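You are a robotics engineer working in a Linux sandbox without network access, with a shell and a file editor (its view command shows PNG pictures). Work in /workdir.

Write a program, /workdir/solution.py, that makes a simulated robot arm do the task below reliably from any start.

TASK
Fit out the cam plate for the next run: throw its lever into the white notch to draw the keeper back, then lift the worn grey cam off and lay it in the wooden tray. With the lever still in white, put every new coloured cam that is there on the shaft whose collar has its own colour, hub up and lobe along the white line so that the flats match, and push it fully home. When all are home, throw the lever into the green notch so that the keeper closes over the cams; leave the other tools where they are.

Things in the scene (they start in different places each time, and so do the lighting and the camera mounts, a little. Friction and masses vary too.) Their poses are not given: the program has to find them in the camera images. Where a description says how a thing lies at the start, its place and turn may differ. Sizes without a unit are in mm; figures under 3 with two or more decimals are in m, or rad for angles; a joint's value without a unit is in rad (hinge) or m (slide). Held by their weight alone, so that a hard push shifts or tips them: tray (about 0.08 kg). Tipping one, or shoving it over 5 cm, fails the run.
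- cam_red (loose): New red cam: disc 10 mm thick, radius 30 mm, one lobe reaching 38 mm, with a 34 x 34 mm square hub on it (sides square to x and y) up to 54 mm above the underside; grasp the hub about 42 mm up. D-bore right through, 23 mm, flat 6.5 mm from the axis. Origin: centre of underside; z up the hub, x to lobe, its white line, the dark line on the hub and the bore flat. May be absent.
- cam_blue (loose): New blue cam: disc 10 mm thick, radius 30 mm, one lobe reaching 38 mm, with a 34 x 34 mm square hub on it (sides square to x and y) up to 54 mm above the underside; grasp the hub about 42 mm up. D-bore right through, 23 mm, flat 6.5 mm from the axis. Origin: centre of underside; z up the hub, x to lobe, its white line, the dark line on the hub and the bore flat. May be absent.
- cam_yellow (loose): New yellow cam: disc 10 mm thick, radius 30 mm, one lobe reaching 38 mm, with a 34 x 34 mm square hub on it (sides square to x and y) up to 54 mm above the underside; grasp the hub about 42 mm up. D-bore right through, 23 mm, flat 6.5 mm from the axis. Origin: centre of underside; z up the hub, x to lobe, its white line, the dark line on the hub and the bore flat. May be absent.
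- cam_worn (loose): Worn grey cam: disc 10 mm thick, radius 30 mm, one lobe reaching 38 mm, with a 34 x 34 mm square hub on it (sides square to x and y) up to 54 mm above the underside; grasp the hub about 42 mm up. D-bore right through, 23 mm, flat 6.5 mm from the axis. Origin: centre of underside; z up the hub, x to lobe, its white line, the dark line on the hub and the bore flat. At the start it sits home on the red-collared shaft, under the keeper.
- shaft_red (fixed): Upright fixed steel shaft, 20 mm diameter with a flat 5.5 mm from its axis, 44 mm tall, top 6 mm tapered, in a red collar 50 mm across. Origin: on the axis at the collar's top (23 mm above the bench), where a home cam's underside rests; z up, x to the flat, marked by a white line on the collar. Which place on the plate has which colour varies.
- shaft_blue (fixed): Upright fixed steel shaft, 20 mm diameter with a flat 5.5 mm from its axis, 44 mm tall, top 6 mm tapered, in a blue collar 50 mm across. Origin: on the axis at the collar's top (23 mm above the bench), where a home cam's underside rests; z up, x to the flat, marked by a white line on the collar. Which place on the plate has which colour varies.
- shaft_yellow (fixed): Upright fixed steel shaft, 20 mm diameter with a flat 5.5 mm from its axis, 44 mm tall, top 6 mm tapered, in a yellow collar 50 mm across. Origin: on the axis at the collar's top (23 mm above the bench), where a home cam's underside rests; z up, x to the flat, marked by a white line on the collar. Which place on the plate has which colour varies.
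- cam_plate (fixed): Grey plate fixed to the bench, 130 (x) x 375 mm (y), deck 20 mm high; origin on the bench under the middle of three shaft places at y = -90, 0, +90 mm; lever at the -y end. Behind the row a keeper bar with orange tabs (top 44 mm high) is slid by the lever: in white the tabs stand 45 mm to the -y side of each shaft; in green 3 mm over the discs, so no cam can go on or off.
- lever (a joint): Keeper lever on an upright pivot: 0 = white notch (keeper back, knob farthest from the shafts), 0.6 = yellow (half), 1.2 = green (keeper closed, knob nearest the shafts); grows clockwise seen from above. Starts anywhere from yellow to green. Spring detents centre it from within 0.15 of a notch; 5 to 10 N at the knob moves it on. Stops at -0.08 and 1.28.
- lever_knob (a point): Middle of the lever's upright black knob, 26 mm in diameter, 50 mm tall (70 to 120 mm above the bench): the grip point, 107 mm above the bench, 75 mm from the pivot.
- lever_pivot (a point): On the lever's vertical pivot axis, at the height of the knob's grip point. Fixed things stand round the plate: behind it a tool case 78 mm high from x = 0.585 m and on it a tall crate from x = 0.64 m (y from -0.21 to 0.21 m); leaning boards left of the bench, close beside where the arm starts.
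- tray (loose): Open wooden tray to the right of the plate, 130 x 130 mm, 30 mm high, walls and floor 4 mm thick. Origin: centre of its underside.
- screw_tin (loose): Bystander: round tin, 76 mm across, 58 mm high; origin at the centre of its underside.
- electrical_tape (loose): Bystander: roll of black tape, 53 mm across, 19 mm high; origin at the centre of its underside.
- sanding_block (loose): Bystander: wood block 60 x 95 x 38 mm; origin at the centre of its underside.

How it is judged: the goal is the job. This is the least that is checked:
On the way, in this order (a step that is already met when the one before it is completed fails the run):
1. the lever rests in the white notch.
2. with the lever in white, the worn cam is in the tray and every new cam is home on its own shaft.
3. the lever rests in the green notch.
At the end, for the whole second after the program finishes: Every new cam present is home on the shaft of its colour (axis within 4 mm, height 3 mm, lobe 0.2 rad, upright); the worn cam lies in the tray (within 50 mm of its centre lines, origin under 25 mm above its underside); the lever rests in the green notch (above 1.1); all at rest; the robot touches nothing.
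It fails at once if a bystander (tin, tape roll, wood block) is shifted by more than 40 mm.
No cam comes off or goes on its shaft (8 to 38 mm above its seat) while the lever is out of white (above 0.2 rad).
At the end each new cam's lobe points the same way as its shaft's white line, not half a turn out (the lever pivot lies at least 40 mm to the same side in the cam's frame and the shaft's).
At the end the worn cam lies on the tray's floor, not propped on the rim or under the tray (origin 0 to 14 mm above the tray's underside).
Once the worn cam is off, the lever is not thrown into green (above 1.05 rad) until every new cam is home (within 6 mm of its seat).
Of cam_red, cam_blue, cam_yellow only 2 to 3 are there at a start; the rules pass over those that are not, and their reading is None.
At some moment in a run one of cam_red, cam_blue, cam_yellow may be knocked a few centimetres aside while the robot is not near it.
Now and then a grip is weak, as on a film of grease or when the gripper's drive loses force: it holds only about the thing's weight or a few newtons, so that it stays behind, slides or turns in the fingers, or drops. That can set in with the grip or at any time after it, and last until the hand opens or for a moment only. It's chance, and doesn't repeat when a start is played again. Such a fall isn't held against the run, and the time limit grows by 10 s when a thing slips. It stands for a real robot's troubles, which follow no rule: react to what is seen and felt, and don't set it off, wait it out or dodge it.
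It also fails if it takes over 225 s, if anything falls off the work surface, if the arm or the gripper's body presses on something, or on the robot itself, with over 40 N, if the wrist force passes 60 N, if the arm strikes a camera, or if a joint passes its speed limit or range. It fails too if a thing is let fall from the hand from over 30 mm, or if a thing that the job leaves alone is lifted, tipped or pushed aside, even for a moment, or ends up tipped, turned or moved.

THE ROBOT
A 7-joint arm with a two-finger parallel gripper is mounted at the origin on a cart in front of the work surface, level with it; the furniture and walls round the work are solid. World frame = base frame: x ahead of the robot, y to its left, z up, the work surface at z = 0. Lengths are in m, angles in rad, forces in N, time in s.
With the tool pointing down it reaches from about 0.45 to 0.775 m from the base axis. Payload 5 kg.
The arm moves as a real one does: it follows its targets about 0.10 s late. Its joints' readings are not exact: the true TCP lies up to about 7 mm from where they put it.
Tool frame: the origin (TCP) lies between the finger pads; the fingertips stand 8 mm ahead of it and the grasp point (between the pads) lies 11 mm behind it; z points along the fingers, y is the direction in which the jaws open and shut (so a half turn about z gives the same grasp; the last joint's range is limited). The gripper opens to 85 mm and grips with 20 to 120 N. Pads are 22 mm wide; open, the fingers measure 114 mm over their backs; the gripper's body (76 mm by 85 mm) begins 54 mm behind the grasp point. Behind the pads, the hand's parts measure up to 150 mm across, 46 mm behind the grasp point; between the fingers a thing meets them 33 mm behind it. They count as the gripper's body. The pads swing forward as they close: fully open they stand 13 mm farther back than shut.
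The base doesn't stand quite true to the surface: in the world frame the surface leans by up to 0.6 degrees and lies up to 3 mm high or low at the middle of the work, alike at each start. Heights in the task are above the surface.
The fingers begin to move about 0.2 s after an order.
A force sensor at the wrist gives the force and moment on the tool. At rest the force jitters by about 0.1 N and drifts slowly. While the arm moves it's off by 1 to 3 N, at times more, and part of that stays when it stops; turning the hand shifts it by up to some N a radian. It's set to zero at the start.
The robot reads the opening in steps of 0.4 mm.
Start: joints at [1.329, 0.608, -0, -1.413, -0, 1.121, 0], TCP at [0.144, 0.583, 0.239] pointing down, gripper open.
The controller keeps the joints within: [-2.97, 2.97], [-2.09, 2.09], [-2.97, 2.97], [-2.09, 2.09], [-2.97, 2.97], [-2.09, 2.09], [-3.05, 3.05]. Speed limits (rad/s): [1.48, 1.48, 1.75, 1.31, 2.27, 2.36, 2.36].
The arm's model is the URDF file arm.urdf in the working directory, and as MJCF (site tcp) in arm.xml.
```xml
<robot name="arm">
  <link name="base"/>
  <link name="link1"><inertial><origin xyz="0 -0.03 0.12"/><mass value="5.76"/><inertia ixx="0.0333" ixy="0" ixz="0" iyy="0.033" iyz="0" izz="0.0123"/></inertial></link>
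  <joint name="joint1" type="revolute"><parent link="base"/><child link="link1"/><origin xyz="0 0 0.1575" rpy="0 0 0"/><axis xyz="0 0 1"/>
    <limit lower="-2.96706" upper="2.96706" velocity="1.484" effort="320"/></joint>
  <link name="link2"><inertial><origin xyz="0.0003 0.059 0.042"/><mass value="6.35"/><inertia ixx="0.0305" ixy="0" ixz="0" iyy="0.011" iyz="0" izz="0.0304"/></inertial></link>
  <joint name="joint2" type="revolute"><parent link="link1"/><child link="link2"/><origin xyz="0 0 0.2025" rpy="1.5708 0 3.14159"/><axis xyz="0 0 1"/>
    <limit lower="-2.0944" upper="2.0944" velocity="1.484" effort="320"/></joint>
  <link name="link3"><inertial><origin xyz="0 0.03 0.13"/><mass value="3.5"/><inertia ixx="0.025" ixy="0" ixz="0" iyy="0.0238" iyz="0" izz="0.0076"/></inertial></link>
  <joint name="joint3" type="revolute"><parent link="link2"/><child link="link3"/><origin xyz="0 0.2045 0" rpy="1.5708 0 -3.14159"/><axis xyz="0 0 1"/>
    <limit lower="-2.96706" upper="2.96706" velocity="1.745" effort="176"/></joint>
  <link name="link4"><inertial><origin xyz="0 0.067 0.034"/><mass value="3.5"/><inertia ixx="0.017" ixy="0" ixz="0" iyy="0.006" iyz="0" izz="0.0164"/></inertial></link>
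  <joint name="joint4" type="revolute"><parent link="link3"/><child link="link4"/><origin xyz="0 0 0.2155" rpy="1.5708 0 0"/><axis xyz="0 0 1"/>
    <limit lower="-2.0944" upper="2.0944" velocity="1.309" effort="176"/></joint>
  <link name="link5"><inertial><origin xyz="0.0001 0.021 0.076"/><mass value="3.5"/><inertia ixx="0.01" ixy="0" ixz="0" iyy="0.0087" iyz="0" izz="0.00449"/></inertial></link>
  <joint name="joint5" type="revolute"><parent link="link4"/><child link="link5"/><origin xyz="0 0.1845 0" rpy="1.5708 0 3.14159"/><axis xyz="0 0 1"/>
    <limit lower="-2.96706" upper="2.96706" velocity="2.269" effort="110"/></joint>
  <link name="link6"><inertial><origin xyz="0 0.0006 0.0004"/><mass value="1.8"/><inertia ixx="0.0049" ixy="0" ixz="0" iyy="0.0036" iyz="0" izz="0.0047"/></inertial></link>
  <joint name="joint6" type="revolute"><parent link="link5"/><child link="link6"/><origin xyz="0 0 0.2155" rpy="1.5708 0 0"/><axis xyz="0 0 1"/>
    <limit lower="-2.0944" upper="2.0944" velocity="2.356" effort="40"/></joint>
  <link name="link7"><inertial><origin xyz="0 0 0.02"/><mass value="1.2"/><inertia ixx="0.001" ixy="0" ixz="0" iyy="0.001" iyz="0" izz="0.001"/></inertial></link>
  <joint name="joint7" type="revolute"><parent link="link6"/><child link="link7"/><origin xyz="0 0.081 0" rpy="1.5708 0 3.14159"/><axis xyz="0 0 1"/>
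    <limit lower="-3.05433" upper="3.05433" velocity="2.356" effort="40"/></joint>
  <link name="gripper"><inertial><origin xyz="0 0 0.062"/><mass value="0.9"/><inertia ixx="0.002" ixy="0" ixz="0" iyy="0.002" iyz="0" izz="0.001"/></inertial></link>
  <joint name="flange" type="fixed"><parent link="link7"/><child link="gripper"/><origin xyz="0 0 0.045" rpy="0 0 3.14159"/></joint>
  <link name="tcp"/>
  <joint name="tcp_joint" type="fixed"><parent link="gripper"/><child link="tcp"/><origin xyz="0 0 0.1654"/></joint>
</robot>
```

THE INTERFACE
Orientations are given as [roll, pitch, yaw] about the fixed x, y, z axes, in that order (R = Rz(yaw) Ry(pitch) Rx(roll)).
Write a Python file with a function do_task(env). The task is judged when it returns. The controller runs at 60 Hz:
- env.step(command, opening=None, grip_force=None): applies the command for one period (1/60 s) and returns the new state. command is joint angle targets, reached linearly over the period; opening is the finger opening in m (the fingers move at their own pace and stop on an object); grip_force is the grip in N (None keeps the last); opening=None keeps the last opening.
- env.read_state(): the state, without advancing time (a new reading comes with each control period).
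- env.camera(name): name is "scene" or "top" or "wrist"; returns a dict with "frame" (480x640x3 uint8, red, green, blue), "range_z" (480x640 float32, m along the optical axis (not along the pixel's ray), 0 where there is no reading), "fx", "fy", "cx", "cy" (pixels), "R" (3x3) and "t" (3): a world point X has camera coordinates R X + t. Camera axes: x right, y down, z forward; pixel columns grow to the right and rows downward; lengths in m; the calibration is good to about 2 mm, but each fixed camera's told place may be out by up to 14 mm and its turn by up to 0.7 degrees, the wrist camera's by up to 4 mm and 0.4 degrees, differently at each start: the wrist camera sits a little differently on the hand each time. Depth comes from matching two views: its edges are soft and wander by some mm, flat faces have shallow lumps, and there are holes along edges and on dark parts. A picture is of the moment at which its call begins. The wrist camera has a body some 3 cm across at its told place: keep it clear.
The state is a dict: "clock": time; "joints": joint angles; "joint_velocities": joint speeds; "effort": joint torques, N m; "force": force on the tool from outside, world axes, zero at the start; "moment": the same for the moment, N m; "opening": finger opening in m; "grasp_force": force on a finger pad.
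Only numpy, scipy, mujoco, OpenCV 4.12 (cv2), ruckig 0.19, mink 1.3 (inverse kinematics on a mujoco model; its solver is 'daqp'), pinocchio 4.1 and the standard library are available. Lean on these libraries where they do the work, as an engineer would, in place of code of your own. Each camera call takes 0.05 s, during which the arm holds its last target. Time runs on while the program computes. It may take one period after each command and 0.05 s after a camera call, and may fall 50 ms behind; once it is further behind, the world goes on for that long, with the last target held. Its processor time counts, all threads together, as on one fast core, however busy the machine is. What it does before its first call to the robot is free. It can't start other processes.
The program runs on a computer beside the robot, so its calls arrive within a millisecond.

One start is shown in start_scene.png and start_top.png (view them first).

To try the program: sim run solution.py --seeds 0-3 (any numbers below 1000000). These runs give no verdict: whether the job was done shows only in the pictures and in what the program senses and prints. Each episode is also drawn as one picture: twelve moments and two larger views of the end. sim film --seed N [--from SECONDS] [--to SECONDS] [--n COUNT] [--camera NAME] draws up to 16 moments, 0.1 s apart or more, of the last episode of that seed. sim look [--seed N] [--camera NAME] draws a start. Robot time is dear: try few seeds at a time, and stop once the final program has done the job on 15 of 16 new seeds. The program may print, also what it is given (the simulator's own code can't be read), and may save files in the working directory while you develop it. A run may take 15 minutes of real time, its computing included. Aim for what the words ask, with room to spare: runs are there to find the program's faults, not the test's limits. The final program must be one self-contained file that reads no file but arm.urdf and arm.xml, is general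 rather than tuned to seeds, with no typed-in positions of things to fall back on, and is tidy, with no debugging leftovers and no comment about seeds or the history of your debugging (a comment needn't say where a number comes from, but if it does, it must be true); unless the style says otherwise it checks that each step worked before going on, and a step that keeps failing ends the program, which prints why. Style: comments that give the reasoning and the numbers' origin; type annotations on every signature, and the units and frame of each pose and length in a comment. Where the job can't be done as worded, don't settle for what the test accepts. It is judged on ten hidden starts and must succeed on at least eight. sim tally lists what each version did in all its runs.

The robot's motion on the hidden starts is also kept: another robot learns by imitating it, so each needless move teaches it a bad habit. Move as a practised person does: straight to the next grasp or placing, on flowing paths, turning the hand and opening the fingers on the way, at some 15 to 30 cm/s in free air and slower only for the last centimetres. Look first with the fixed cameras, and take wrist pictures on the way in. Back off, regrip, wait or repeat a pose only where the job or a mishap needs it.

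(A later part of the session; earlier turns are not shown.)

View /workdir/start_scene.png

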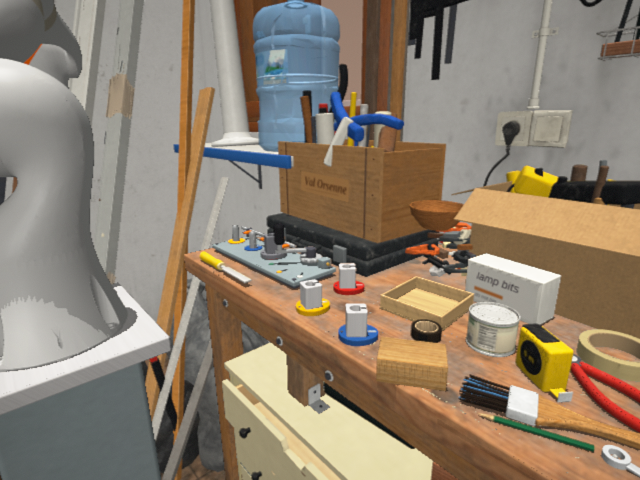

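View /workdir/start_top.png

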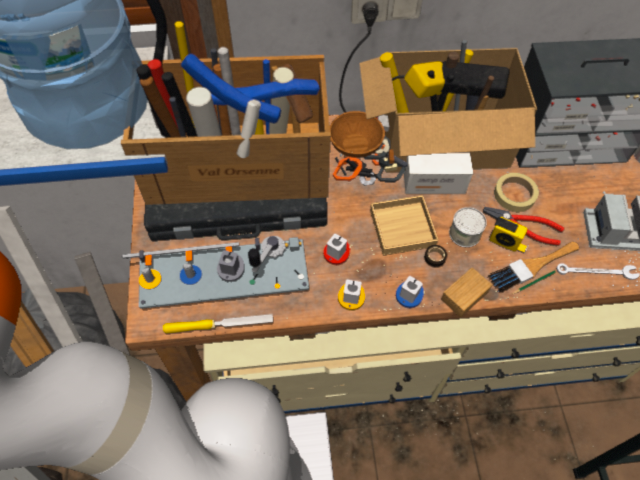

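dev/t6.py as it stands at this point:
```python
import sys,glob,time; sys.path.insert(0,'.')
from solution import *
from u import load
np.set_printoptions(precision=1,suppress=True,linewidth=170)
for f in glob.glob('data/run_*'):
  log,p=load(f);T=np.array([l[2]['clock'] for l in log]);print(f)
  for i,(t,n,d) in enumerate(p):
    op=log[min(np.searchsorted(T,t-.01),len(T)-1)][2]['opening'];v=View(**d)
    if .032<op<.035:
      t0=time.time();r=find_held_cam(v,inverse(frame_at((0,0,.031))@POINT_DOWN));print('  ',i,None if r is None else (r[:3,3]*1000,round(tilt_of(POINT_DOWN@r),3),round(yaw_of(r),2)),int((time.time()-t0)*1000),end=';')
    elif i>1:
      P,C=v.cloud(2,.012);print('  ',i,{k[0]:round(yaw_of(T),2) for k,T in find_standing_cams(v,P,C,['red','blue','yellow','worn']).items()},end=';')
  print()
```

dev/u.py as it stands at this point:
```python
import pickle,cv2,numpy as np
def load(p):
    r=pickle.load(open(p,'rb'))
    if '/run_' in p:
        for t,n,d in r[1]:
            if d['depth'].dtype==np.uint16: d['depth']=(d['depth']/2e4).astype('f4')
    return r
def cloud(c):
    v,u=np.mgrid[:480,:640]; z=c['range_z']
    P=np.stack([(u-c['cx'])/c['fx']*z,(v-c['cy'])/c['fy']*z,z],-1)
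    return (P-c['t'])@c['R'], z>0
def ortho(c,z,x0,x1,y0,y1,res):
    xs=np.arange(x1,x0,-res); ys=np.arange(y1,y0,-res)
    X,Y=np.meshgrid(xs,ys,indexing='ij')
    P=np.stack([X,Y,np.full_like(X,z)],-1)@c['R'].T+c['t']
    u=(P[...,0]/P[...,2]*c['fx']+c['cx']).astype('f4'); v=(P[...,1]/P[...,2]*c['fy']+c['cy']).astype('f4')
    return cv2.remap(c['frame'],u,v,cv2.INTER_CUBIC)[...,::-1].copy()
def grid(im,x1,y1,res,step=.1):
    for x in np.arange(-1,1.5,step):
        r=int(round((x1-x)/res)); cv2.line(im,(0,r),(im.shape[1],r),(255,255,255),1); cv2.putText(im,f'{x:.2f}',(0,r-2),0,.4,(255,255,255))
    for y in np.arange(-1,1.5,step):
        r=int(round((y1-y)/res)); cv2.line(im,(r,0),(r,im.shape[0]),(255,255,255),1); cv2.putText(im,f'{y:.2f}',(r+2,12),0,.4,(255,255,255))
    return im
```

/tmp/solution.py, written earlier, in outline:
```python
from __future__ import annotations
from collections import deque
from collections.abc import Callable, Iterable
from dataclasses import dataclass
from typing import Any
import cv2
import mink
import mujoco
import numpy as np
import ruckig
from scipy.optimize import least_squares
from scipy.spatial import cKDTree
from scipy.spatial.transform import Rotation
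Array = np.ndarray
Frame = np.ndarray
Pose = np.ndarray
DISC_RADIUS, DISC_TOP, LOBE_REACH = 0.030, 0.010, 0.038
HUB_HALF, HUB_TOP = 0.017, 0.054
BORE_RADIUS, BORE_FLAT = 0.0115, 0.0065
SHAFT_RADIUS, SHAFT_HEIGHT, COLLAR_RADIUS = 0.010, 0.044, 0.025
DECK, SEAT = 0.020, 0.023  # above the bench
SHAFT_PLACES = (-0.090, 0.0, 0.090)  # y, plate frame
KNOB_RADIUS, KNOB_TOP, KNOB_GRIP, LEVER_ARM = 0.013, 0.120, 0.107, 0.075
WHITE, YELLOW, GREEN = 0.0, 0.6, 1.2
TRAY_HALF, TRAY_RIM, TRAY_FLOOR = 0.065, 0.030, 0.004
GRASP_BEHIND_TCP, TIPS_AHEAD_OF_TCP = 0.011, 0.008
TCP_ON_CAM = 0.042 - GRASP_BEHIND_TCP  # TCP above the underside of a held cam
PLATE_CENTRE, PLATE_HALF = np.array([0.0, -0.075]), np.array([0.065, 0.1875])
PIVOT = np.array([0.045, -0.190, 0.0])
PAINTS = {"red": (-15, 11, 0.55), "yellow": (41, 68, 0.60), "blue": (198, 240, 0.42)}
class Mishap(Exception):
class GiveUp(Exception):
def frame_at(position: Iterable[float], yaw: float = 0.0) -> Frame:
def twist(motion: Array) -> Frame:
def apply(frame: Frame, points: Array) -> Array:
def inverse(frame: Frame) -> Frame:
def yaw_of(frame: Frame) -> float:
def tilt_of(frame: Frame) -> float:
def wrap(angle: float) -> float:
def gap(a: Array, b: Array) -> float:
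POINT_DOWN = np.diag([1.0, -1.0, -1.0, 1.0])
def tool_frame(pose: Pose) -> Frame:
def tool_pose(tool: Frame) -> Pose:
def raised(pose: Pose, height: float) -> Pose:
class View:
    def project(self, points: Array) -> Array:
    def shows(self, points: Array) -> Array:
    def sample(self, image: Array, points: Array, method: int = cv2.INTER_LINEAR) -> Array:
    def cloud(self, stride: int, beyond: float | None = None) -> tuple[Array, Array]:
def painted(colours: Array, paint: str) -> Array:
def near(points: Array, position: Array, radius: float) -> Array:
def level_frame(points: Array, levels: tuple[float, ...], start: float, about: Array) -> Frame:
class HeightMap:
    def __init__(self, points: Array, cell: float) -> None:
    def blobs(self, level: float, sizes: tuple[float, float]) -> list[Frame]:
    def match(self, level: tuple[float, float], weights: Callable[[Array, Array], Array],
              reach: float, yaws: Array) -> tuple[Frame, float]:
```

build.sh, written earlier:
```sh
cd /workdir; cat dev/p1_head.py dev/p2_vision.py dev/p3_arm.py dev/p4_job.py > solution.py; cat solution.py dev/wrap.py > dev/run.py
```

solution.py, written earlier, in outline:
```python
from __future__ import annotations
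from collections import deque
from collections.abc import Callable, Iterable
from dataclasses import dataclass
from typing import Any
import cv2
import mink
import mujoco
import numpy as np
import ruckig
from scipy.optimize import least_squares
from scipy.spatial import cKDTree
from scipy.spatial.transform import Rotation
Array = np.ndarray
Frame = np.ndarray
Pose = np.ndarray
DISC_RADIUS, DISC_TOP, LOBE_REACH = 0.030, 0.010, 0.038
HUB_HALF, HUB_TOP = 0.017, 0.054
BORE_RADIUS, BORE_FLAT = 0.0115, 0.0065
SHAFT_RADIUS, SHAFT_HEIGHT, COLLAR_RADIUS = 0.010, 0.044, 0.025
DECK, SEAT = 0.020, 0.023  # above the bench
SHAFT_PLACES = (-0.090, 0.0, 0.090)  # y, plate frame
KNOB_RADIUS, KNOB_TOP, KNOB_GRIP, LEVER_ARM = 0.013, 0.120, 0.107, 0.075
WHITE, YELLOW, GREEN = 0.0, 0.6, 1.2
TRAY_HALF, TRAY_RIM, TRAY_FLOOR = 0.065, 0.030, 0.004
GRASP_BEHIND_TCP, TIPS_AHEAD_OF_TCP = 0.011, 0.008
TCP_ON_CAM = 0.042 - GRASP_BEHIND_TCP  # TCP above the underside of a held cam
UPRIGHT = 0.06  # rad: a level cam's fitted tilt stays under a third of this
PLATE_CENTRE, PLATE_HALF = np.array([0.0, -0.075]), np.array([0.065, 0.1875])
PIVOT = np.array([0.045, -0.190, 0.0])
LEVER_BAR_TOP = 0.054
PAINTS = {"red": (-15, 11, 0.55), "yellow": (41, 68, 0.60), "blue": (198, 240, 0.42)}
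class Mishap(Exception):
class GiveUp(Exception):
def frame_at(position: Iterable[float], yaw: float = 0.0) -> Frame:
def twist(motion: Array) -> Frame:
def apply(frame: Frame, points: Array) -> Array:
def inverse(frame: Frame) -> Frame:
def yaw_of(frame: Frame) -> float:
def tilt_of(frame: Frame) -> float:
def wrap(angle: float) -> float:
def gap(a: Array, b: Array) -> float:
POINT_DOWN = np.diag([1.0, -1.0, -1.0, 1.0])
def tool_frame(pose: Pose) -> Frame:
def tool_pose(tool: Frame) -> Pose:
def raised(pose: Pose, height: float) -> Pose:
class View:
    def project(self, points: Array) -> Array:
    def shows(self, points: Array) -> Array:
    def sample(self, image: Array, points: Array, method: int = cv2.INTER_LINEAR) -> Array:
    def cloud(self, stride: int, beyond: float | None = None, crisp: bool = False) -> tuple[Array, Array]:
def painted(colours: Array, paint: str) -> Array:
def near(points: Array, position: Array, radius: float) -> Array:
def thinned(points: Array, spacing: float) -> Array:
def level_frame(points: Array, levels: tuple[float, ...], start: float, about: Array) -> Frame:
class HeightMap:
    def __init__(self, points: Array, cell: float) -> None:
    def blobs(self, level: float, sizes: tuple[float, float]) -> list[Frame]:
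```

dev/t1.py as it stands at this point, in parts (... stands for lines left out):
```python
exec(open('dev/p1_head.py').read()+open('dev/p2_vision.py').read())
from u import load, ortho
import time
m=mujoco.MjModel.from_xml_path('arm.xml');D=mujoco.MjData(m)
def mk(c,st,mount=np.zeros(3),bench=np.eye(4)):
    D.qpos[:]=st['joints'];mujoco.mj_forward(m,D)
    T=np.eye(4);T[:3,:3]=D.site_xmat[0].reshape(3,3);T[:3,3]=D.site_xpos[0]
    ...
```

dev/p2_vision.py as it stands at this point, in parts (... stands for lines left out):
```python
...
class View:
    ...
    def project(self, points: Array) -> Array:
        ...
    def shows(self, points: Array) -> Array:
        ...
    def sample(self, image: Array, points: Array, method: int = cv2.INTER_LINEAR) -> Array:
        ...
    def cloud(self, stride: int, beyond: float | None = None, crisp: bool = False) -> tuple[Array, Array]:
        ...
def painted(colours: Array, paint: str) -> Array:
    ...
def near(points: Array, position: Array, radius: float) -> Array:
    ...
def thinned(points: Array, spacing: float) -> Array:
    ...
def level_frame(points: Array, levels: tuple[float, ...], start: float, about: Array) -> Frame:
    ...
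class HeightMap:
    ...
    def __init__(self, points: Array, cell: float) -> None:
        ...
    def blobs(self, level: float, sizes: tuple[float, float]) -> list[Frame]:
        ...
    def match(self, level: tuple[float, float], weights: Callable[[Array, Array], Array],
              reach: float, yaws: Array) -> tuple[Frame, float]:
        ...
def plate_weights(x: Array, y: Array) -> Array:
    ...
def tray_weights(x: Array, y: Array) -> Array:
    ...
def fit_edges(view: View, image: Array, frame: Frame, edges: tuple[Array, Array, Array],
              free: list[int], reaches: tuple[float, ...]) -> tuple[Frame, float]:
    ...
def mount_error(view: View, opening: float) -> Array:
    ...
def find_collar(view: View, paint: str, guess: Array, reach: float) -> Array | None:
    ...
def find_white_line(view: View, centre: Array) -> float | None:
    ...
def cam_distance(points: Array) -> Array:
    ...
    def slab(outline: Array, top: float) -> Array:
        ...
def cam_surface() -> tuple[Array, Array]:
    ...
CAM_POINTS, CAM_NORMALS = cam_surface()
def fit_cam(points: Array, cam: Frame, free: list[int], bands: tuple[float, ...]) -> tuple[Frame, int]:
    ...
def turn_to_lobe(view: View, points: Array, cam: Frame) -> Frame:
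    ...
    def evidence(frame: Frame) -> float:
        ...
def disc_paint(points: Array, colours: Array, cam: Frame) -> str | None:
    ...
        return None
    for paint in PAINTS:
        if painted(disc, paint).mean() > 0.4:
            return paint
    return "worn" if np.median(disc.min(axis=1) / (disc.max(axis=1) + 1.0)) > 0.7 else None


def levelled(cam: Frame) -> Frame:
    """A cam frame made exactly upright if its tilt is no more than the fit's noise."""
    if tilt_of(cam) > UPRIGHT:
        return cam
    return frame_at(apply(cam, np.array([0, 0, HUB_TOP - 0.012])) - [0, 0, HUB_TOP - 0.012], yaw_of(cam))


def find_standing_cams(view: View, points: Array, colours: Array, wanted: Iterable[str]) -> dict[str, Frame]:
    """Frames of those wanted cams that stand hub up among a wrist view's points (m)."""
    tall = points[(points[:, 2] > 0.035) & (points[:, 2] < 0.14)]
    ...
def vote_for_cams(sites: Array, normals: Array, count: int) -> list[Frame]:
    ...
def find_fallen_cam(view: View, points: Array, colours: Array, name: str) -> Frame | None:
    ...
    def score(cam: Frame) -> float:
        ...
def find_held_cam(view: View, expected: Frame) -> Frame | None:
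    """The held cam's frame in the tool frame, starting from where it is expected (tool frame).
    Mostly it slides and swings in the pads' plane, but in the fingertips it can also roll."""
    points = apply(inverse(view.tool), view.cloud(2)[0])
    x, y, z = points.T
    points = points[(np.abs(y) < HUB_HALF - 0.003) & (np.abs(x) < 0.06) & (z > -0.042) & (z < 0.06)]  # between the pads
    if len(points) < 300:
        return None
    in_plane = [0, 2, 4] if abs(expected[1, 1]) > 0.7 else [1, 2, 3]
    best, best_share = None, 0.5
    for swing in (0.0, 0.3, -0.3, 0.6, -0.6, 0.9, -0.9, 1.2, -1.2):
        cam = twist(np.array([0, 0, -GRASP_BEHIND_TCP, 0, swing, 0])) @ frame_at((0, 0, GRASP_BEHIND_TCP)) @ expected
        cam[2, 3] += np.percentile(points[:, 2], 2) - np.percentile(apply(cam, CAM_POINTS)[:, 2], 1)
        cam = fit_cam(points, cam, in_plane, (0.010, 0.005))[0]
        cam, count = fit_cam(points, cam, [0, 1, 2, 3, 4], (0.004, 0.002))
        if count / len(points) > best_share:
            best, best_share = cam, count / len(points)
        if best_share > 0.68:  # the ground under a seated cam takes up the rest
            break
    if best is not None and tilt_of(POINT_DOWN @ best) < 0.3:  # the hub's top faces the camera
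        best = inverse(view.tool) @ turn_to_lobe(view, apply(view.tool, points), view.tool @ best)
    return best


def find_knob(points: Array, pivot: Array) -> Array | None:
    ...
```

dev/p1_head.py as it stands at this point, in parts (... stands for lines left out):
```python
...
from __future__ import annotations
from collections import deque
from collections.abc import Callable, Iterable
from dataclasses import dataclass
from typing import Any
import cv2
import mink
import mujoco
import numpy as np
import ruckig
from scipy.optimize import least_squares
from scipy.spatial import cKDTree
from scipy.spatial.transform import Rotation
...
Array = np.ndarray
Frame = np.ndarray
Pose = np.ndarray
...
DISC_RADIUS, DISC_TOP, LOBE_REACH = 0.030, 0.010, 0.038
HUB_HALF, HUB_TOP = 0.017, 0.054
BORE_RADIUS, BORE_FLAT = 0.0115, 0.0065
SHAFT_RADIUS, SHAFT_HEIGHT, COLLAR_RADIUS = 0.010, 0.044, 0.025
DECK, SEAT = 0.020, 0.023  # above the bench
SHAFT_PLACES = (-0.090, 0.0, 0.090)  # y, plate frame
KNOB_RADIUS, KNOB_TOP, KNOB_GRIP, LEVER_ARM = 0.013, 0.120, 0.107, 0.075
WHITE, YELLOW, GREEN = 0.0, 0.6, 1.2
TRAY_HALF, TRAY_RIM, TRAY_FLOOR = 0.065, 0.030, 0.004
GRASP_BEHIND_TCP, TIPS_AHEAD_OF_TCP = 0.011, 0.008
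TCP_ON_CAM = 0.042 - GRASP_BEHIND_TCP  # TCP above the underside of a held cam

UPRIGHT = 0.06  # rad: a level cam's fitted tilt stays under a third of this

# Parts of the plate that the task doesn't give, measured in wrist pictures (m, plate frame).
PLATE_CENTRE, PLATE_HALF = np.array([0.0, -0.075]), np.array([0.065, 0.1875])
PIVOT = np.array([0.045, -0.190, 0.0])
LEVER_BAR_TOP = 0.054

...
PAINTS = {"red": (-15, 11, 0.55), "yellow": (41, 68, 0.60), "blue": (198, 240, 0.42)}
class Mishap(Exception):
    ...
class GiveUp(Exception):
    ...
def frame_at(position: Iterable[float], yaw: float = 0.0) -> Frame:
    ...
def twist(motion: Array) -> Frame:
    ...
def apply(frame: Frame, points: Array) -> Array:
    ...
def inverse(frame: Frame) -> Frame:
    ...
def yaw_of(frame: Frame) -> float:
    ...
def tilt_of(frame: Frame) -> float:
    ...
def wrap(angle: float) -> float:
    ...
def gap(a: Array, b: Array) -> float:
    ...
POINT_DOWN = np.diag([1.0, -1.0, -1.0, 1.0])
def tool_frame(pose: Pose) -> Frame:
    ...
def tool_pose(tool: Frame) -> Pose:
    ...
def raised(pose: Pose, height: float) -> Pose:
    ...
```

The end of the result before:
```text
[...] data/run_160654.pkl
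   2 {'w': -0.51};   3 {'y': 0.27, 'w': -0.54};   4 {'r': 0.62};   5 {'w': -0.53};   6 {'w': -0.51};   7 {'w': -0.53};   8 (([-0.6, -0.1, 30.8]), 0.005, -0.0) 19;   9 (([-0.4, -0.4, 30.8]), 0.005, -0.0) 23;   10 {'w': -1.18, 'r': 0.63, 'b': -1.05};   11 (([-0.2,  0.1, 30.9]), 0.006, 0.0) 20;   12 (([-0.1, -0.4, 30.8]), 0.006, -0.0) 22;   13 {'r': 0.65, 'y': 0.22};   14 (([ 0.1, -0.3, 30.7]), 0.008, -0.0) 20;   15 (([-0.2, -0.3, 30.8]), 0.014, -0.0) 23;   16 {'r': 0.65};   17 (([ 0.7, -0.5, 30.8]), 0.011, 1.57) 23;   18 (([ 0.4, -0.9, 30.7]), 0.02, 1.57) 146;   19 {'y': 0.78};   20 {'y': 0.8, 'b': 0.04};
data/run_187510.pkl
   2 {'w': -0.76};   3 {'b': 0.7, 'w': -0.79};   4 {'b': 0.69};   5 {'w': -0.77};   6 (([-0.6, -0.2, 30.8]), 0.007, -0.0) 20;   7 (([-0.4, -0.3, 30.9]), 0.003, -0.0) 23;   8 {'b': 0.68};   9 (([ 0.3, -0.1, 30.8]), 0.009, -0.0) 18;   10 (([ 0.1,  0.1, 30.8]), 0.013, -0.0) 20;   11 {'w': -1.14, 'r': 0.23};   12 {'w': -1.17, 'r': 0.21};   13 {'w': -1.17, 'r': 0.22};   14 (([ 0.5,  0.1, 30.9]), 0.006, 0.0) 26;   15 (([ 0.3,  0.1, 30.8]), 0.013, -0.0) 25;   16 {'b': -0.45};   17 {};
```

```bash
cd /workdir; python - <<'E'
def sub(s,a,b):
    assert a in s, a
    return s.replace(a,b)
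s=open('dev/p2_vision.py').read()
s=sub(s,"    points = points[(np.abs(y) < HUB_HALF - 0.003) & (np.abs(x) < 0.06) & (z > -0.042) & (z < 0.06)]  # between the pads\n","""    short_of_ground = apply(expected, CAM_POINTS)[:, 2].max() - 0.003
    points = points[(np.abs(y) < HUB_HALF - 0.003) & (np.abs(x) < 0.06) & (z > -0.042) & (z < short_of_ground)]
""")
s=sub(s,"        if best_share > 0.68:  # the ground under a seated cam takes up the rest\n","        if best_share > 0.75:\n")
s=sub(s,"view.tool @ best)\n    return best","view.tool @ best)\n        best = POINT_DOWN @ levelled(POINT_DOWN @ best, UPRIGHT / 2)\n    return best")
s=sub(s,'''def levelled(cam: Frame) -> Frame:
    """A cam frame made exactly upright if its tilt is no more than the fit's noise."""
    if tilt_of(cam) > UPRIGHT:
        return cam
    return frame_at(apply(cam, np.array([0, 0, HUB_TOP - 0.012])) - [0, 0, HUB_TOP - 0.012], yaw_of(cam))''','''def levelled(cam: Frame, noise: float = UPRIGHT) -> Frame:
    """A cam frame made exactly upright if its tilt is within the fit's noise (rad)."""
    middle = np.array([0, 0, HUB_TOP / 2])
    return cam if tilt_of(cam) > noise else frame_at(apply(cam, middle) - middle, yaw_of(cam))''')
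open('dev/p2_vision.py','w').write(s)
s=open('dev/p1_head.py').read()
s=sub(s,"a level cam's fitted tilt stays under a third of this","a level cam's fitted tilt stays within about a third of this")
open('dev/p1_head.py','w').write(s)
E
sh dev/build.sh; python dev/t6.py | sed 's/array//g;s/np.float64//g' | tr ';' '\n' | grep "((" | awk '{print $NF}' | sort -n | tail -8 | xargs; python dev/t6.py | sed 's/array//g;s/np.float64//g' | tr ';' '\n' | grep -E "51\.|None"; sim run dev/drop.py --seeds 7-9
```

```text
22 22 23 23 24 24 27 29
   25 (([-4.7,  9.9, 51.3]), 0.258, 0.0) 19
   26 (([-4.7, 10. , 51.2]), 0.26, 0.0) 21
   27 (([-4.4,  9.9, 51.5]), 0.254, 0.0) 20
   28 (([-4.6,  9.6, 51.3]), 0.256, 0.0) 18
seed 7: ran (69.12 s, 0.78 s of it while the program computed)
  peaks (forces smoothed over 0.04 s; joint_speed as a share of its limit): {'wrist_N': 15.37, 'joint_speed': 0.67}
  printed:
        . 2.7 #2 43ms knob 1.218 r74.5; shaft blue [488.5 114.3  22.9] -0.402; shaft yellow [483.8  24.8  22.9] 0.028; worn [492.6 204.8  22.9] 0.490
      2.7 s  measure the plate: done
        . 3.5 #3 56ms blue [ 443.7 -199.7   -1. ] 0.221; knob 1.197 r74.5; shaft yellow [482.8  23.7  22.5] 0.036; worn [492.3 203.3  22.5] 0.465
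        . bar 0.001941110220132214
      6.1 s  lever to white: done
        . grasp worn [ 0.49  0.2   0.05  0.46 -0.    0.  ] swing 0.00 12ms
        . 8.2 #5 35ms shaft blue [489.4 115.8  23.2] -0.417; worn [493.7 205.4  23.1] 0.442
        . bow 0.06
    INJECT 11.4 [ 0.554 -0.244  0.162 -1.058  0.     0.   ]
        . 11.5 #6 held [ 0.3 -0.2 31.1] at [ 557.5 -250.1  127.6] yaw -1.078 tilt 0.000
        . 11.5 #6 26ms red [ 464.8 -297.7   -0.9] -0.097
     12.0 s  worn cam: it slipped out of the fingers
        . 12.6 #7 48ms red [ 464.5 -298.4   -1.2] -0.091; worn [ 564.3 -315.5    2.7] -1.362
     12.6 s  worn cam: done
        . grasp blue [ 0.44 -0.2   0.03  0.22 -0.    0.  ] swing 0.00 12ms
        . 14.6 #8 40ms blue [ 441.8 -200.8   -1.2] 0.252; red [ 464.6 -296.7   -0.8] -0.076
     15.9 s  blue cam: it slipped out of the fingers
        . 16.5 #9 52ms blue [ 441.7 -201.1   -1.2] 0.289; red [ 464.9 -296.7   -0.8] -0.100
        . grasp blue [ 0.44 -0.2   0.03  0.29 -0.    0.  ] swing 0.00 12ms
        . 16.7 #10 56ms blue [ 441.6 -201.    -1.1] 0.285; red [ 465.  -296.7   -0.7] -0.089
    INJECT 19.0 [ 0.456 -0.102  0.167  0.066  0.     0.   ]
     19.6 s  blue cam: it slipped out of the fingers
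        . 20.2 #11 54ms blue [446.4 -31.8  19.4] -0.063; shaft blue [488.6 114.5  23. ] -0.406; shaft red [493.2 204.   23.2] 0.474; shaft yellow [484.   24.9  22.7] 0.033
        . grasp blue [ 0.45 -0.03  0.05  1.51 -0.    0.  ] swing 0.00 12ms
        . 21.9 #12 40ms blue [445.4 -32.9  19.2] -0.068; shaft yellow [482.9  24.2  22. ] 0.028
        . 23.9 #13 held [ 1.2  0.  31.4] at [472.4  60.6 106.9] yaw -0.281 tilt 0.000
        . 23.9 #13 16ms shaft blue [488.5 114.6  22.5] -0.411
        . 26.1 #14 held [ 1.3  0.  31.3] at [488.7 114.7  22.6] yaw -0.411 tilt 0.000
     26.4 s  blue cam: done
        . grasp red [ 0.47 -0.3   0.03 -0.09 -0.    0.  ] swing 0.00 9ms
        . 28.6 #15 11ms 
     28.6 s  red cam: it isn't where it was last seen
        . 29.1 #16 16ms 
        . 30.1 #17 32ms knob -0.026 r81.2; red [ 416.7 -322.7   -0.9] 0.005
        . grasp red [ 0.42 -0.32  0.03  0.01 -0.    0.  ] swing 0.00 13ms
        . 30.9 #18 24ms red [ 416.4 -321.8   -1.3] 0.065
    INJECT 32.77 [ 0.431 -0.224  0.167  0.141  0.     0.   ]
     33.4 s  red cam: it slipped out of the fingers
        . 34.0 #19 20ms knob 0.008 r74.4; shaft yellow [482.8  23.5  22.1] 0.040
        . 34.8 #20 20ms knob 0.001 r75.7; shaft yellow [482.5  23.   22.2] 0.041
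        . #20 fallen False 0.01
        . 36.0 #21 20ms shaft yellow [483.9  24.9  22.9] 0.030
        . #21 fallen False 0.01
        . 37.5 #22 10ms knob -0.019 r78.6
        . #22 fallen [ 442.3 -229.3   30.7] yaw -0.048 tilt 1.847 0.56
        . grasp red [ 0.44 -0.27  0.02  1.51  0.9  -0.03] swing 0.95 12ms
        . 44.7 #23 held [33.4 -1.2 24.4] at [ 441.3 -227.5  199.5] yaw -0.010 tilt 1.839
        . rest red [ 0.4  -0.3   0.04  1.03 -0.83  0.45] 112ms
     50.6 s  red cam: it had to be set down for a better grasp
        . 55.1 #25 27ms red [ 398.7 -306.4   -1.1] -0.537
        . grasp red [ 0.4  -0.31  0.03 -0.54 -0.    0.  ] swing 0.00 10ms
        . 56.0 #26 28ms red [ 399.6 -305.1   -1.2] -0.511
        . 59.2 #27 held [ 0.5 -0.2 31.2] at [483.4 148.1 134.1] yaw 0.365 tilt 0.000
        . 59.2 #27 28ms shaft red [493.8 204.8  23.1] 0.467; shaft yellow [484.4  25.5  23. ] 0.026
        . 61.4 #28 held [ 0.5 -0.  31.2] at [493.9 204.8  23.2] yaw 0.467 tilt 0.000
     61.7 s  red cam: done
        . 64.3 #29 12ms knob 0.002 r75.9
        . bar 1.1758375916650112
     66.8 s  lever to green: done
    log 169038 plate [488.5 114.3   0. ] yaw -0.052 tilt 0.000 tray [ 600.8 -317.2   -1.2] yaw -0.061 tilt 0.000 mount [0.3 1.3 1. ]
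seed 8: ran (16.66 s, 2.04 s of it while the program computed)
  peaks (forces smoothed over 0.04 s; joint_speed as a share of its limit): {'wrist_N': 9.36, 'joint_speed': 0.64}
  printed:
        . 2.7 #2 49ms knob 1.225 r75.5; shaft blue [475.  204.9  23. ] -0.333; shaft yellow [484.2  25.5  22.9] -0.080; worn [478.9 116.4  22.9] -0.151
      2.7 s  measure the plate: done
        . 3.6 #3 58ms blue [ 511.  -240.    -1.3] -0.144; knob 1.203 r75.1; shaft yellow [483.6  25.4  22. ] -0.065; worn [478.7 116.3  21.9] -0.148
        . bar 0.020330734991880428
      6.1 s  lever to white: done
        . grasp worn [ 0.48  0.12  0.05 -0.15 -0.    0.  ] swing 0.00 16ms
        . 7.9 #5 48ms shaft blue [474.2 207.6  23.1] -0.332; shaft yellow [483.6  28.4  22.7] -0.074; worn [478.5 118.   22.8] -0.154
        . bow 0.015
    INJECT 10.04 [ 0.497 -0.078  0.167 -0.366  0.     0.   ]
     10.6 s  worn cam: it slipped out of the fingers
        . 11.2 #6 44ms blue [ 499.6 -290.    -1.9] -0.050; red [ 417.7 -281.7   -1.7] -0.782
        . 12.3 #7 49ms blue [ 499.4 -291.1   -1.7] -0.090; knob 0.004 r76.4; red [ 416.9 -283.1   -1.5] -0.804
        . #7 fallen False 0.7
        . 14.1 #8 58ms blue [ 501.3 -238.4   -1.1] -0.621; knob -0.009 r74.3; red [ 418.  -281.4   -0.8] -0.795; shaft red [478.7 114.1  20.9] -0.140
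        . #8 fallen [ 543.8 -201.3   29.8] yaw -2.594 tilt 1.845 1.27
    Stopped: the hand can't get at the worn cam where it lies
    log 188816 plate [479.6 115.3   0. ] yaw 0.052 tilt 0.000 tray [ 575.5 -387.6    0. ] yaw -0.131 tilt 0.000 mount [0.9 1.4 1. ]
seed 9: ran (17.69 s, 2.56 s of it while the program computed)
  peaks (forces smoothed over 0.04 s; joint_speed as a share of its limit): {'wrist_N': 10.15, 'joint_speed': 0.6}
  printed:
        . 2.9 #2 44ms knob 0.650 r76.7; shaft blue [488.6  61.3  22.9] -0.642; shaft yellow [483.6 151.3  22.9] 0.498; worn [492.4 -27.3  22.8] 0.704
      2.9 s  measure the plate: done
        . 3.6 #3 68ms blue [ 414.9 -280.1   -0.3] 0.703; knob 0.615 r75.2; worn [491.5 -28.1  21.7] 0.731; yellow [ 519.1 -277.2   -0.5] 0.141
        . bar 0.05156270359089021
      5.8 s  lever to white: done
        . grasp worn [ 0.49 -0.03  0.05  0.73 -0.    0.  ] swing 0.00 15ms
        . 7.2 #5 44ms shaft blue [486.9  63.2  22.3] -0.641; worn [491.3 -26.6  22. ] 0.761
        . bow 0.03
    INJECT 9.12 [ 0.489 -0.152  0.167  0.296  0.     0.   ]
      9.7 s  worn cam: it slipped out of the fingers
        . 10.3 #6 56ms blue [ 407.4 -289.    -1.2] 0.849; yellow [ 518.1 -279.    -1.9] 0.121
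        . 11.2 #7 45ms blue [ 407.2 -289.    -1.1] 0.837; knob -0.005 r78.5; yellow [ 518.1 -279.5   -1.6] 0.114
        . #7 fallen False 0.69
        . 12.9 #8 55ms blue [ 408.3 -287.9   -0.3] 0.814; knob 0.014 r75.8; shaft red [491.5 -29.6  21.3] 0.724; yellow [ 519.  -278.6   -0.7] 0.130
        . #8 fallen False 0.95
        . 15.4 #9 48ms blue [ 406.4 -289.3   -1.8] 0.833; yellow [ 516.6 -279.7   -2.5] 0.108
        . #9 fallen [ 551.7 -566.    37.5] yaw -3.130 tilt 1.579 0.96
    Stopped: the hand can't get at the worn cam where it lies
    log 184838 plate [488.6  61.3   0. ] yaw 0.056 tilt 0.000 tray [ 576.8 -421.6    0. ] yaw 0.000 tilt 0.000 mount [-0.  -1.4  1.1]
seed 7 drawn, picture: /workdir/pics/film_22_7.png
seed 8 drawn, picture: /workdir/pics/film_22_8.png
seed 9 drawn, picture: /workdir/pics/film_22_9.png
3 run
```

```bash
cd /workdir; python - <<'E'
import sys; sys.path.insert(0,'dev')
from u import *
ims=[]
for k,I in(('188816',(6,7,8)),('184838',(6,7,9)),('169038',(15,16,20))):
    p=load(f'data/run_{k}.pkl')[1]; ims.append(np.hstack([p[i][2]['rgb'][...,::-1] for i in I]))
cv2.imwrite('pics/b.png',np.vstack(ims))
E
```

View /workdir/pics/b.png

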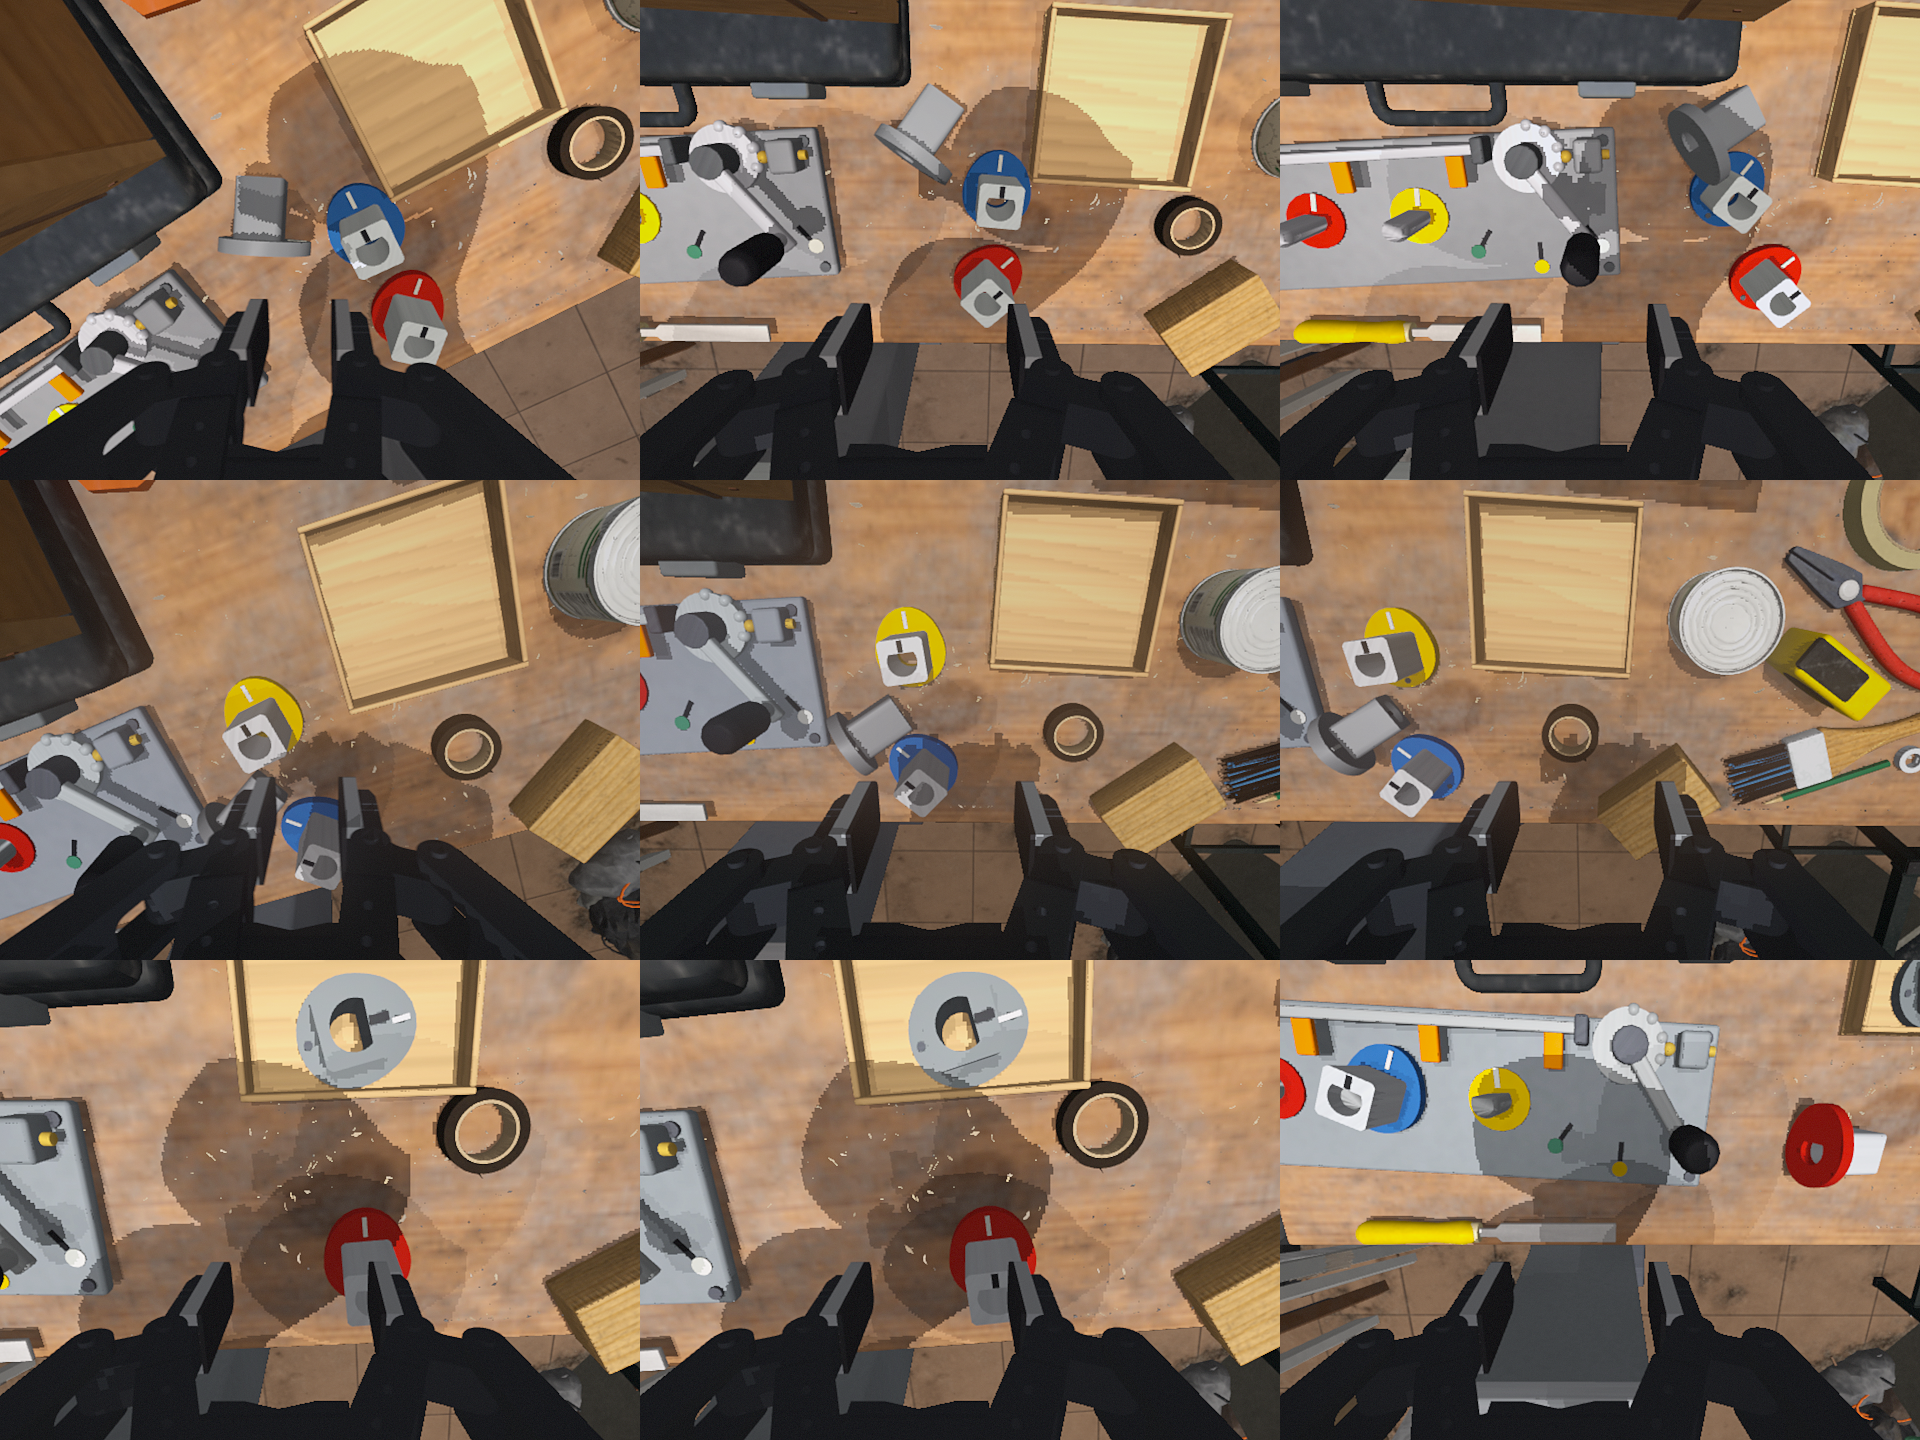

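```bash
cd /workdir; cat > dev/t8.py <<'E'
import sys,glob,time; sys.path.insert(0,'.')
import solution
from solution import *
from u import load
np.set_printoptions(precision=0,suppress=True,linewidth=170)
def job(k):
    j=Job.__new__(Job);j.__dict__.update(load(f'data/job_{k}.pkl'));j.shafts={a:Shaft(*b) for a,b in j.shafts.items()};j.tall_scenery=cKDTree(j.scenery[j.scenery[:,2]>.1]);return j
if __name__=='__main__':
  vf=solution.vote_for_cams
  for k,i,name,tr in(('188816',7,'worn',(.54,-.21)),('188816',8,'worn',(.54,-.2)),('184838',7,'worn',(.44,-.23)),('184838',8,'worn',(.44,-.23)),('184838',9,'worn',(.55,-.56))):
    j=job(k);v=View(**load(f'data/run_{k}.pkl')[1][i][2]);P,C=v.cloud(2,.012);j.cams.update(find_standing_cams(v,P,C,['red','blue','yellow']))
    def v2(s,n,c):
        r=vf(s,n,c);print(k,i,len(s))
        for m,cam in enumerate(r):
            if gap(cam[:3,3],tr)>.04: continue
            cam=fit_cam(s,cam,list(range(6)),(.008,.005,.003))[0];model=apply(cam,CAM_POINTS);N=CAM_NORMALS@cam[:3,:3].T
            d=v.sample(v.depth,model[None],cv2.INTER_NEAREST)[0]-apply(inverse(v.camera),model)[:,2];ray=v.camera[:3,3]-model;f=np.sum(N*ray,1)/np.linalg.norm(ray,axis=1)>.3
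            loc=apply(inverse(cam),s);on=abs(cam_distance(loc))<.0015
            print('  ',m,cam[:3,3]*1000,round(tilt_of(cam),2),'on',on.sum(),'hub',(on&(loc[:,2]>.015)).sum(),'thr',(d>.004).sum(),'conf',round((abs(d[f])<.003).mean(),2),disc_paint(P,C,cam))
        return r
    solution.vote_for_cams=v2
    j.note_fallen(v,name,v.tool[:3,3]+[.03,0,0])
  print(len(CAM_POINTS))
E
python dev/t8.py
```

```text
188816 7 327
   0 [ 532. -219.   30.] 1.87 on 87 hub 52 thr 92 conf 0.62 worn
   1 [ 533. -218.   30.] 1.86 on 90 hub 53 thr 78 conf 0.59 worn
   2 [ 535. -220.   29.] 1.7 on 63 hub 31 thr 89 conf 0.32 worn
   3 [ 532. -218.   30.] 1.86 on 91 hub 53 thr 78 conf 0.59 worn
   4 [ 571. -208.   22.] 1.64 on 55 hub 45 thr 127 conf 0.48 None
   5 [ 532. -218.   30.] 1.87 on 90 hub 53 thr 77 conf 0.59 worn
   6 [ 532. -219.   30.] 1.87 on 87 hub 52 thr 92 conf 0.62 worn
   9 [ 550. -230.   29.] 1.78 on 42 hub 0 thr 171 conf 0.2 worn
   10 [ 533. -218.   29.] 1.86 on 87 hub 50 thr 73 conf 0.72 worn
   12 [ 532. -219.   30.] 1.87 on 87 hub 52 thr 92 conf 0.62 worn
   13 [ 541. -210.   29.] 1.84 on 70 hub 52 thr 119 conf 0.65 worn
   18 [ 545. -231.   33.] 0.34 on 57 hub 8 thr 238 conf 0.27 worn
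   19 [ 541. -235.   58.] 2.33 on 39 hub 14 thr 257 conf 0.06 worn
   20 [ 566. -211.   22.] 1.51 on 50 hub 30 thr 117 conf 0.54 worn
   23 [ 534. -217.   29.] 1.84 on 82 hub 50 thr 83 conf 0.72 worn
   25 [ 536. -220.   28.] 1.7 on 60 hub 25 thr 103 conf 0.28 worn
   26 [ 532. -218.   30.] 1.87 on 90 hub 53 thr 77 conf 0.59 worn
   28 [ 556. -236.   43.] 2.61 on 52 hub 0 thr 144 conf 0.26 worn
188816 8 907
   0 [ 543. -202.   30.] 1.84 on 146 hub 46 thr 21 conf 0.84 worn
   1 [ 548. -211.   29.] 1.31 on 85 hub 0 thr 171 conf 0.44 worn
   2 [ 543. -202.   30.] 1.84 on 145 hub 46 thr 21 conf 0.83 worn
   3 [ 543. -202.   30.] 1.84 on 145 hub 46 thr 21 conf 0.83 worn
   4 [ 549. -210.   28.] 1.31 on 104 hub 0 thr 170 conf 0.41 worn
   5 [ 549. -210.   28.] 1.32 on 92 hub 0 thr 173 conf 0.47 worn
   6 [ 549. -210.   28.] 1.32 on 102 hub 0 thr 168 conf 0.41 worn
   7 [ 543. -202.   30.] 1.84 on 145 hub 46 thr 21 conf 0.83 worn
   8 [ 543. -202.   30.] 1.84 on 145 hub 46 thr 21 conf 0.83 worn
   9 [ 531. -230.   26.] 1.58 on 74 hub 57 thr 124 conf 0.34 worn
   10 [ 543. -202.   30.] 1.84 on 145 hub 46 thr 21 conf 0.83 worn
   11 [ 572. -212.   40.] 1.89 on 73 hub 48 thr 155 conf 0.18 worn
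   12 [ 547. -212.   31.] 1.31 on 83 hub 0 thr 177 conf 0.43 worn
   14 [ 547. -212.   31.] 1.31 on 83 hub 0 thr 178 conf 0.45 worn
   15 [ 543. -202.   30.] 1.84 on 144 hub 45 thr 20 conf 0.84 worn
   16 [ 543. -202.   30.] 1.84 on 144 hub 44 thr 32 conf 0.76 worn
   17 [ 547. -205.   28.] 1.1 on 71 hub 0 thr 233 conf 0.24 worn
   18 [ 571. -214.   42.] 2.76 on 58 hub 17 thr 122 conf 0.31 worn
   19 [ 542. -204.   34.] 1.81 on 128 hub 35 thr 89 conf 0.57 worn
   20 [ 573. -205.   20.] 1.24 on 83 hub 53 thr 120 conf 0.39 worn
   21 [ 540. -205.   34.] 1.82 on 131 hub 37 thr 88 conf 0.57 worn
   22 [ 540. -205.   35.] 1.83 on 129 hub 36 thr 91 conf 0.58 worn
   23 [ 547. -205.   28.] 1.08 on 71 hub 0 thr 238 conf 0.2 worn
   24 [ 548. -233.   45.] 2.6 on 52 hub 18 thr 125 conf 0.25 worn
   25 [ 544. -202.   31.] 1.82 on 117 hub 14 thr 50 conf 0.66 worn
   26 [ 530. -228.   20.] 1.01 on 78 hub 61 thr 148 conf 0.26 worn
   27 [ 546. -205.   28.] 1.06 on 76 hub 0 thr 239 conf 0.17 worn
   28 [ 568. -213.   45.] 2.46 on 57 hub 25 thr 152 conf 0.17 worn
   29 [ 546. -206.   28.] 1.05 on 74 hub 0 thr 240 conf 0.15 worn
184838 7 369
   0 [ 439. -225.   37.] 2.02 on 77 hub 42 thr 59 conf 0.63 worn
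   4 [ 449. -260.   15.] 0.73 on 51 hub 39 thr 133 conf 0.23 worn
   5 [ 447. -263.   16.] 0.76 on 50 hub 39 thr 136 conf 0.2 worn
   7 [ 456. -218.   58.] 2.18 on 34 hub 14 thr 249 conf 0.12 worn
   9 [ 440. -227.   36.] 1.87 on 89 hub 52 thr 97 conf 0.37 worn
   10 [ 475. -231.   24.] 1.58 on 54 hub 34 thr 105 conf 0.62 None
   11 [ 440. -224.   32.] 1.9 on 78 hub 58 thr 47 conf 0.64 worn
   12 [ 468. -222.   20.] 0.75 on 41 hub 39 thr 177 conf 0.13 worn
   13 [ 458. -252.   53.] 2.34 on 42 hub 8 thr 168 conf 0.12 worn
   14 [ 440. -227.   36.] 1.87 on 87 hub 50 thr 101 conf 0.32 worn
   16 [ 435. -228.   30.] 1.86 on 71 hub 59 thr 76 conf 0.59 worn
   17 [ 424. -250.   27.] 1.01 on 37 hub 35 thr 158 conf 0.11 worn
   18 [ 440. -227.   36.] 1.87 on 86 hub 49 thr 99 conf 0.33 worn
   20 [ 457. -249.   38.] 2.07 on 34 hub 1 thr 126 conf 0.12 worn
   23 [ 461. -245.   41.] 2.75 on 53 hub 0 thr 111 conf 0.4 worn
   27 [ 460. -251.   12.] 0.67 on 54 hub 38 thr 136 conf 0.22 worn
   29 [ 443. -224.   37.] 1.88 on 81 hub 48 thr 103 conf 0.29 worn
184838 8 635
   0 [ 439. -223.   38.] 2.01 on 73 hub 44 thr 99 conf 0.55 worn
   1 [ 440. -226.   38.] 1.9 on 76 hub 46 thr 142 conf 0.32 worn
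   2 [ 440. -224.   34.] 1.93 on 72 hub 58 thr 83 conf 0.6 worn
   3 [ 478. -230.   26.] 1.65 on 57 hub 31 thr 127 conf 0.26 None
   5 [ 441. -229.   37.] 1.89 on 75 hub 42 thr 128 conf 0.26 worn
   6 [ 476. -238.   24.] 1.56 on 55 hub 21 thr 96 conf 0.39 None
   8 [ 454. -245.   19.] 0.98 on 42 hub 23 thr 164 conf 0.19 worn
   9 [ 443. -230.   33.] 0.16 on 46 hub 9 thr 221 conf 0.22 worn
   10 [ 469. -233.   49.] 1.9 on 47 hub 11 thr 234 conf 0.1 worn
   11 [ 473. -236.   38.] 1.92 on 47 hub 8 thr 172 conf 0.16 worn
   15 [ 439. -223.   37.] 1.99 on 75 hub 49 thr 97 conf 0.62 worn
   19 [ 439. -223.   38.] 2.01 on 73 hub 44 thr 99 conf 0.55 worn
   21 [ 444. -254.   30.] 0.32 on 52 hub 3 thr 229 conf 0.22 worn
   22 [ 483. -229.   24.] 1.66 on 60 hub 48 thr 144 conf 0.29 None
   23 [ 440. -226.   38.] 1.9 on 76 hub 46 thr 142 conf 0.32 worn
   26 [ 461. -196.   75.] 0.94 on 14 hub 14 thr 248 conf 0.1 None
   28 [ 453. -240.   32.] 0.97 on 37 hub 6 thr 206 conf 0.1 worn
   29 [ 444. -220.   40.] 1.91 on 49 hub 35 thr 173 conf 0.23 worn
184838 9 612
   2 [ 546. -540.   54.] 3.14 on 182 hub 0 thr 3 conf 1.0 worn
   3 [ 545. -540.   54.] 3.14 on 187 hub 0 thr 0 conf 0.99 worn
   4 [ 545. -540.   54.] 3.14 on 186 hub 0 thr 1 conf 1.0 worn
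   5 [ 545. -540.   54.] 3.14 on 183 hub 0 thr 2 conf 0.99 worn
   6 [ 545. -541.   44.] 0.0 on 168 hub 0 thr 144 conf 0.66 worn
   7 [ 544. -543.   44.] 0.01 on 140 hub 0 thr 150 conf 0.68 worn
   8 [ 545. -542.   44.] 0.0 on 149 hub 0 thr 148 conf 0.66 worn
   9 [ 545. -542.   44.] 0.0 on 160 hub 0 thr 144 conf 0.68 worn
   13 [ 555. -563.   37.] 1.57 on 101 hub 73 thr 44 conf 0.7 worn
   14 [ 527. -540.   37.] 1.57 on 125 hub 88 thr 39 conf 0.71 worn
   15 [ 553. -542.   54.] 3.14 on 174 hub 0 thr 2 conf 1.0 worn
   17 [ 567. -556.   37.] 1.57 on 107 hub 74 thr 48 conf 0.7 worn
   18 [ 525. -563.   37.] 1.56 on 97 hub 79 thr 39 conf 0.5 worn
   19 [ 556. -542.   54.] 3.14 on 169 hub 0 thr 12 conf 0.99 worn
   22 [ 552. -540.   54.] 3.14 on 180 hub 0 thr 6 conf 1.0 worn
   23 [ 529. -553.   37.] 1.57 on 120 hub 92 thr 36 conf 0.7 worn
   24 [ 552. -571.   37.] 1.56 on 109 hub 87 thr 32 conf 0.5 worn
   26 [ 553. -543.   54.] 3.14 on 172 hub 0 thr 0 conf 0.97 worn
   27 [ 545. -540.   54.] 3.14 on 185 hub 0 thr 2 conf 1.0 worn
   28 [ 522. -556.   37.] 1.57 on 94 hub 72 thr 51 conf 0.64 worn
   29 [ 552. -540.   44.] 0.0 on 151 hub 0 thr 151 conf 0.68 worn
346
```

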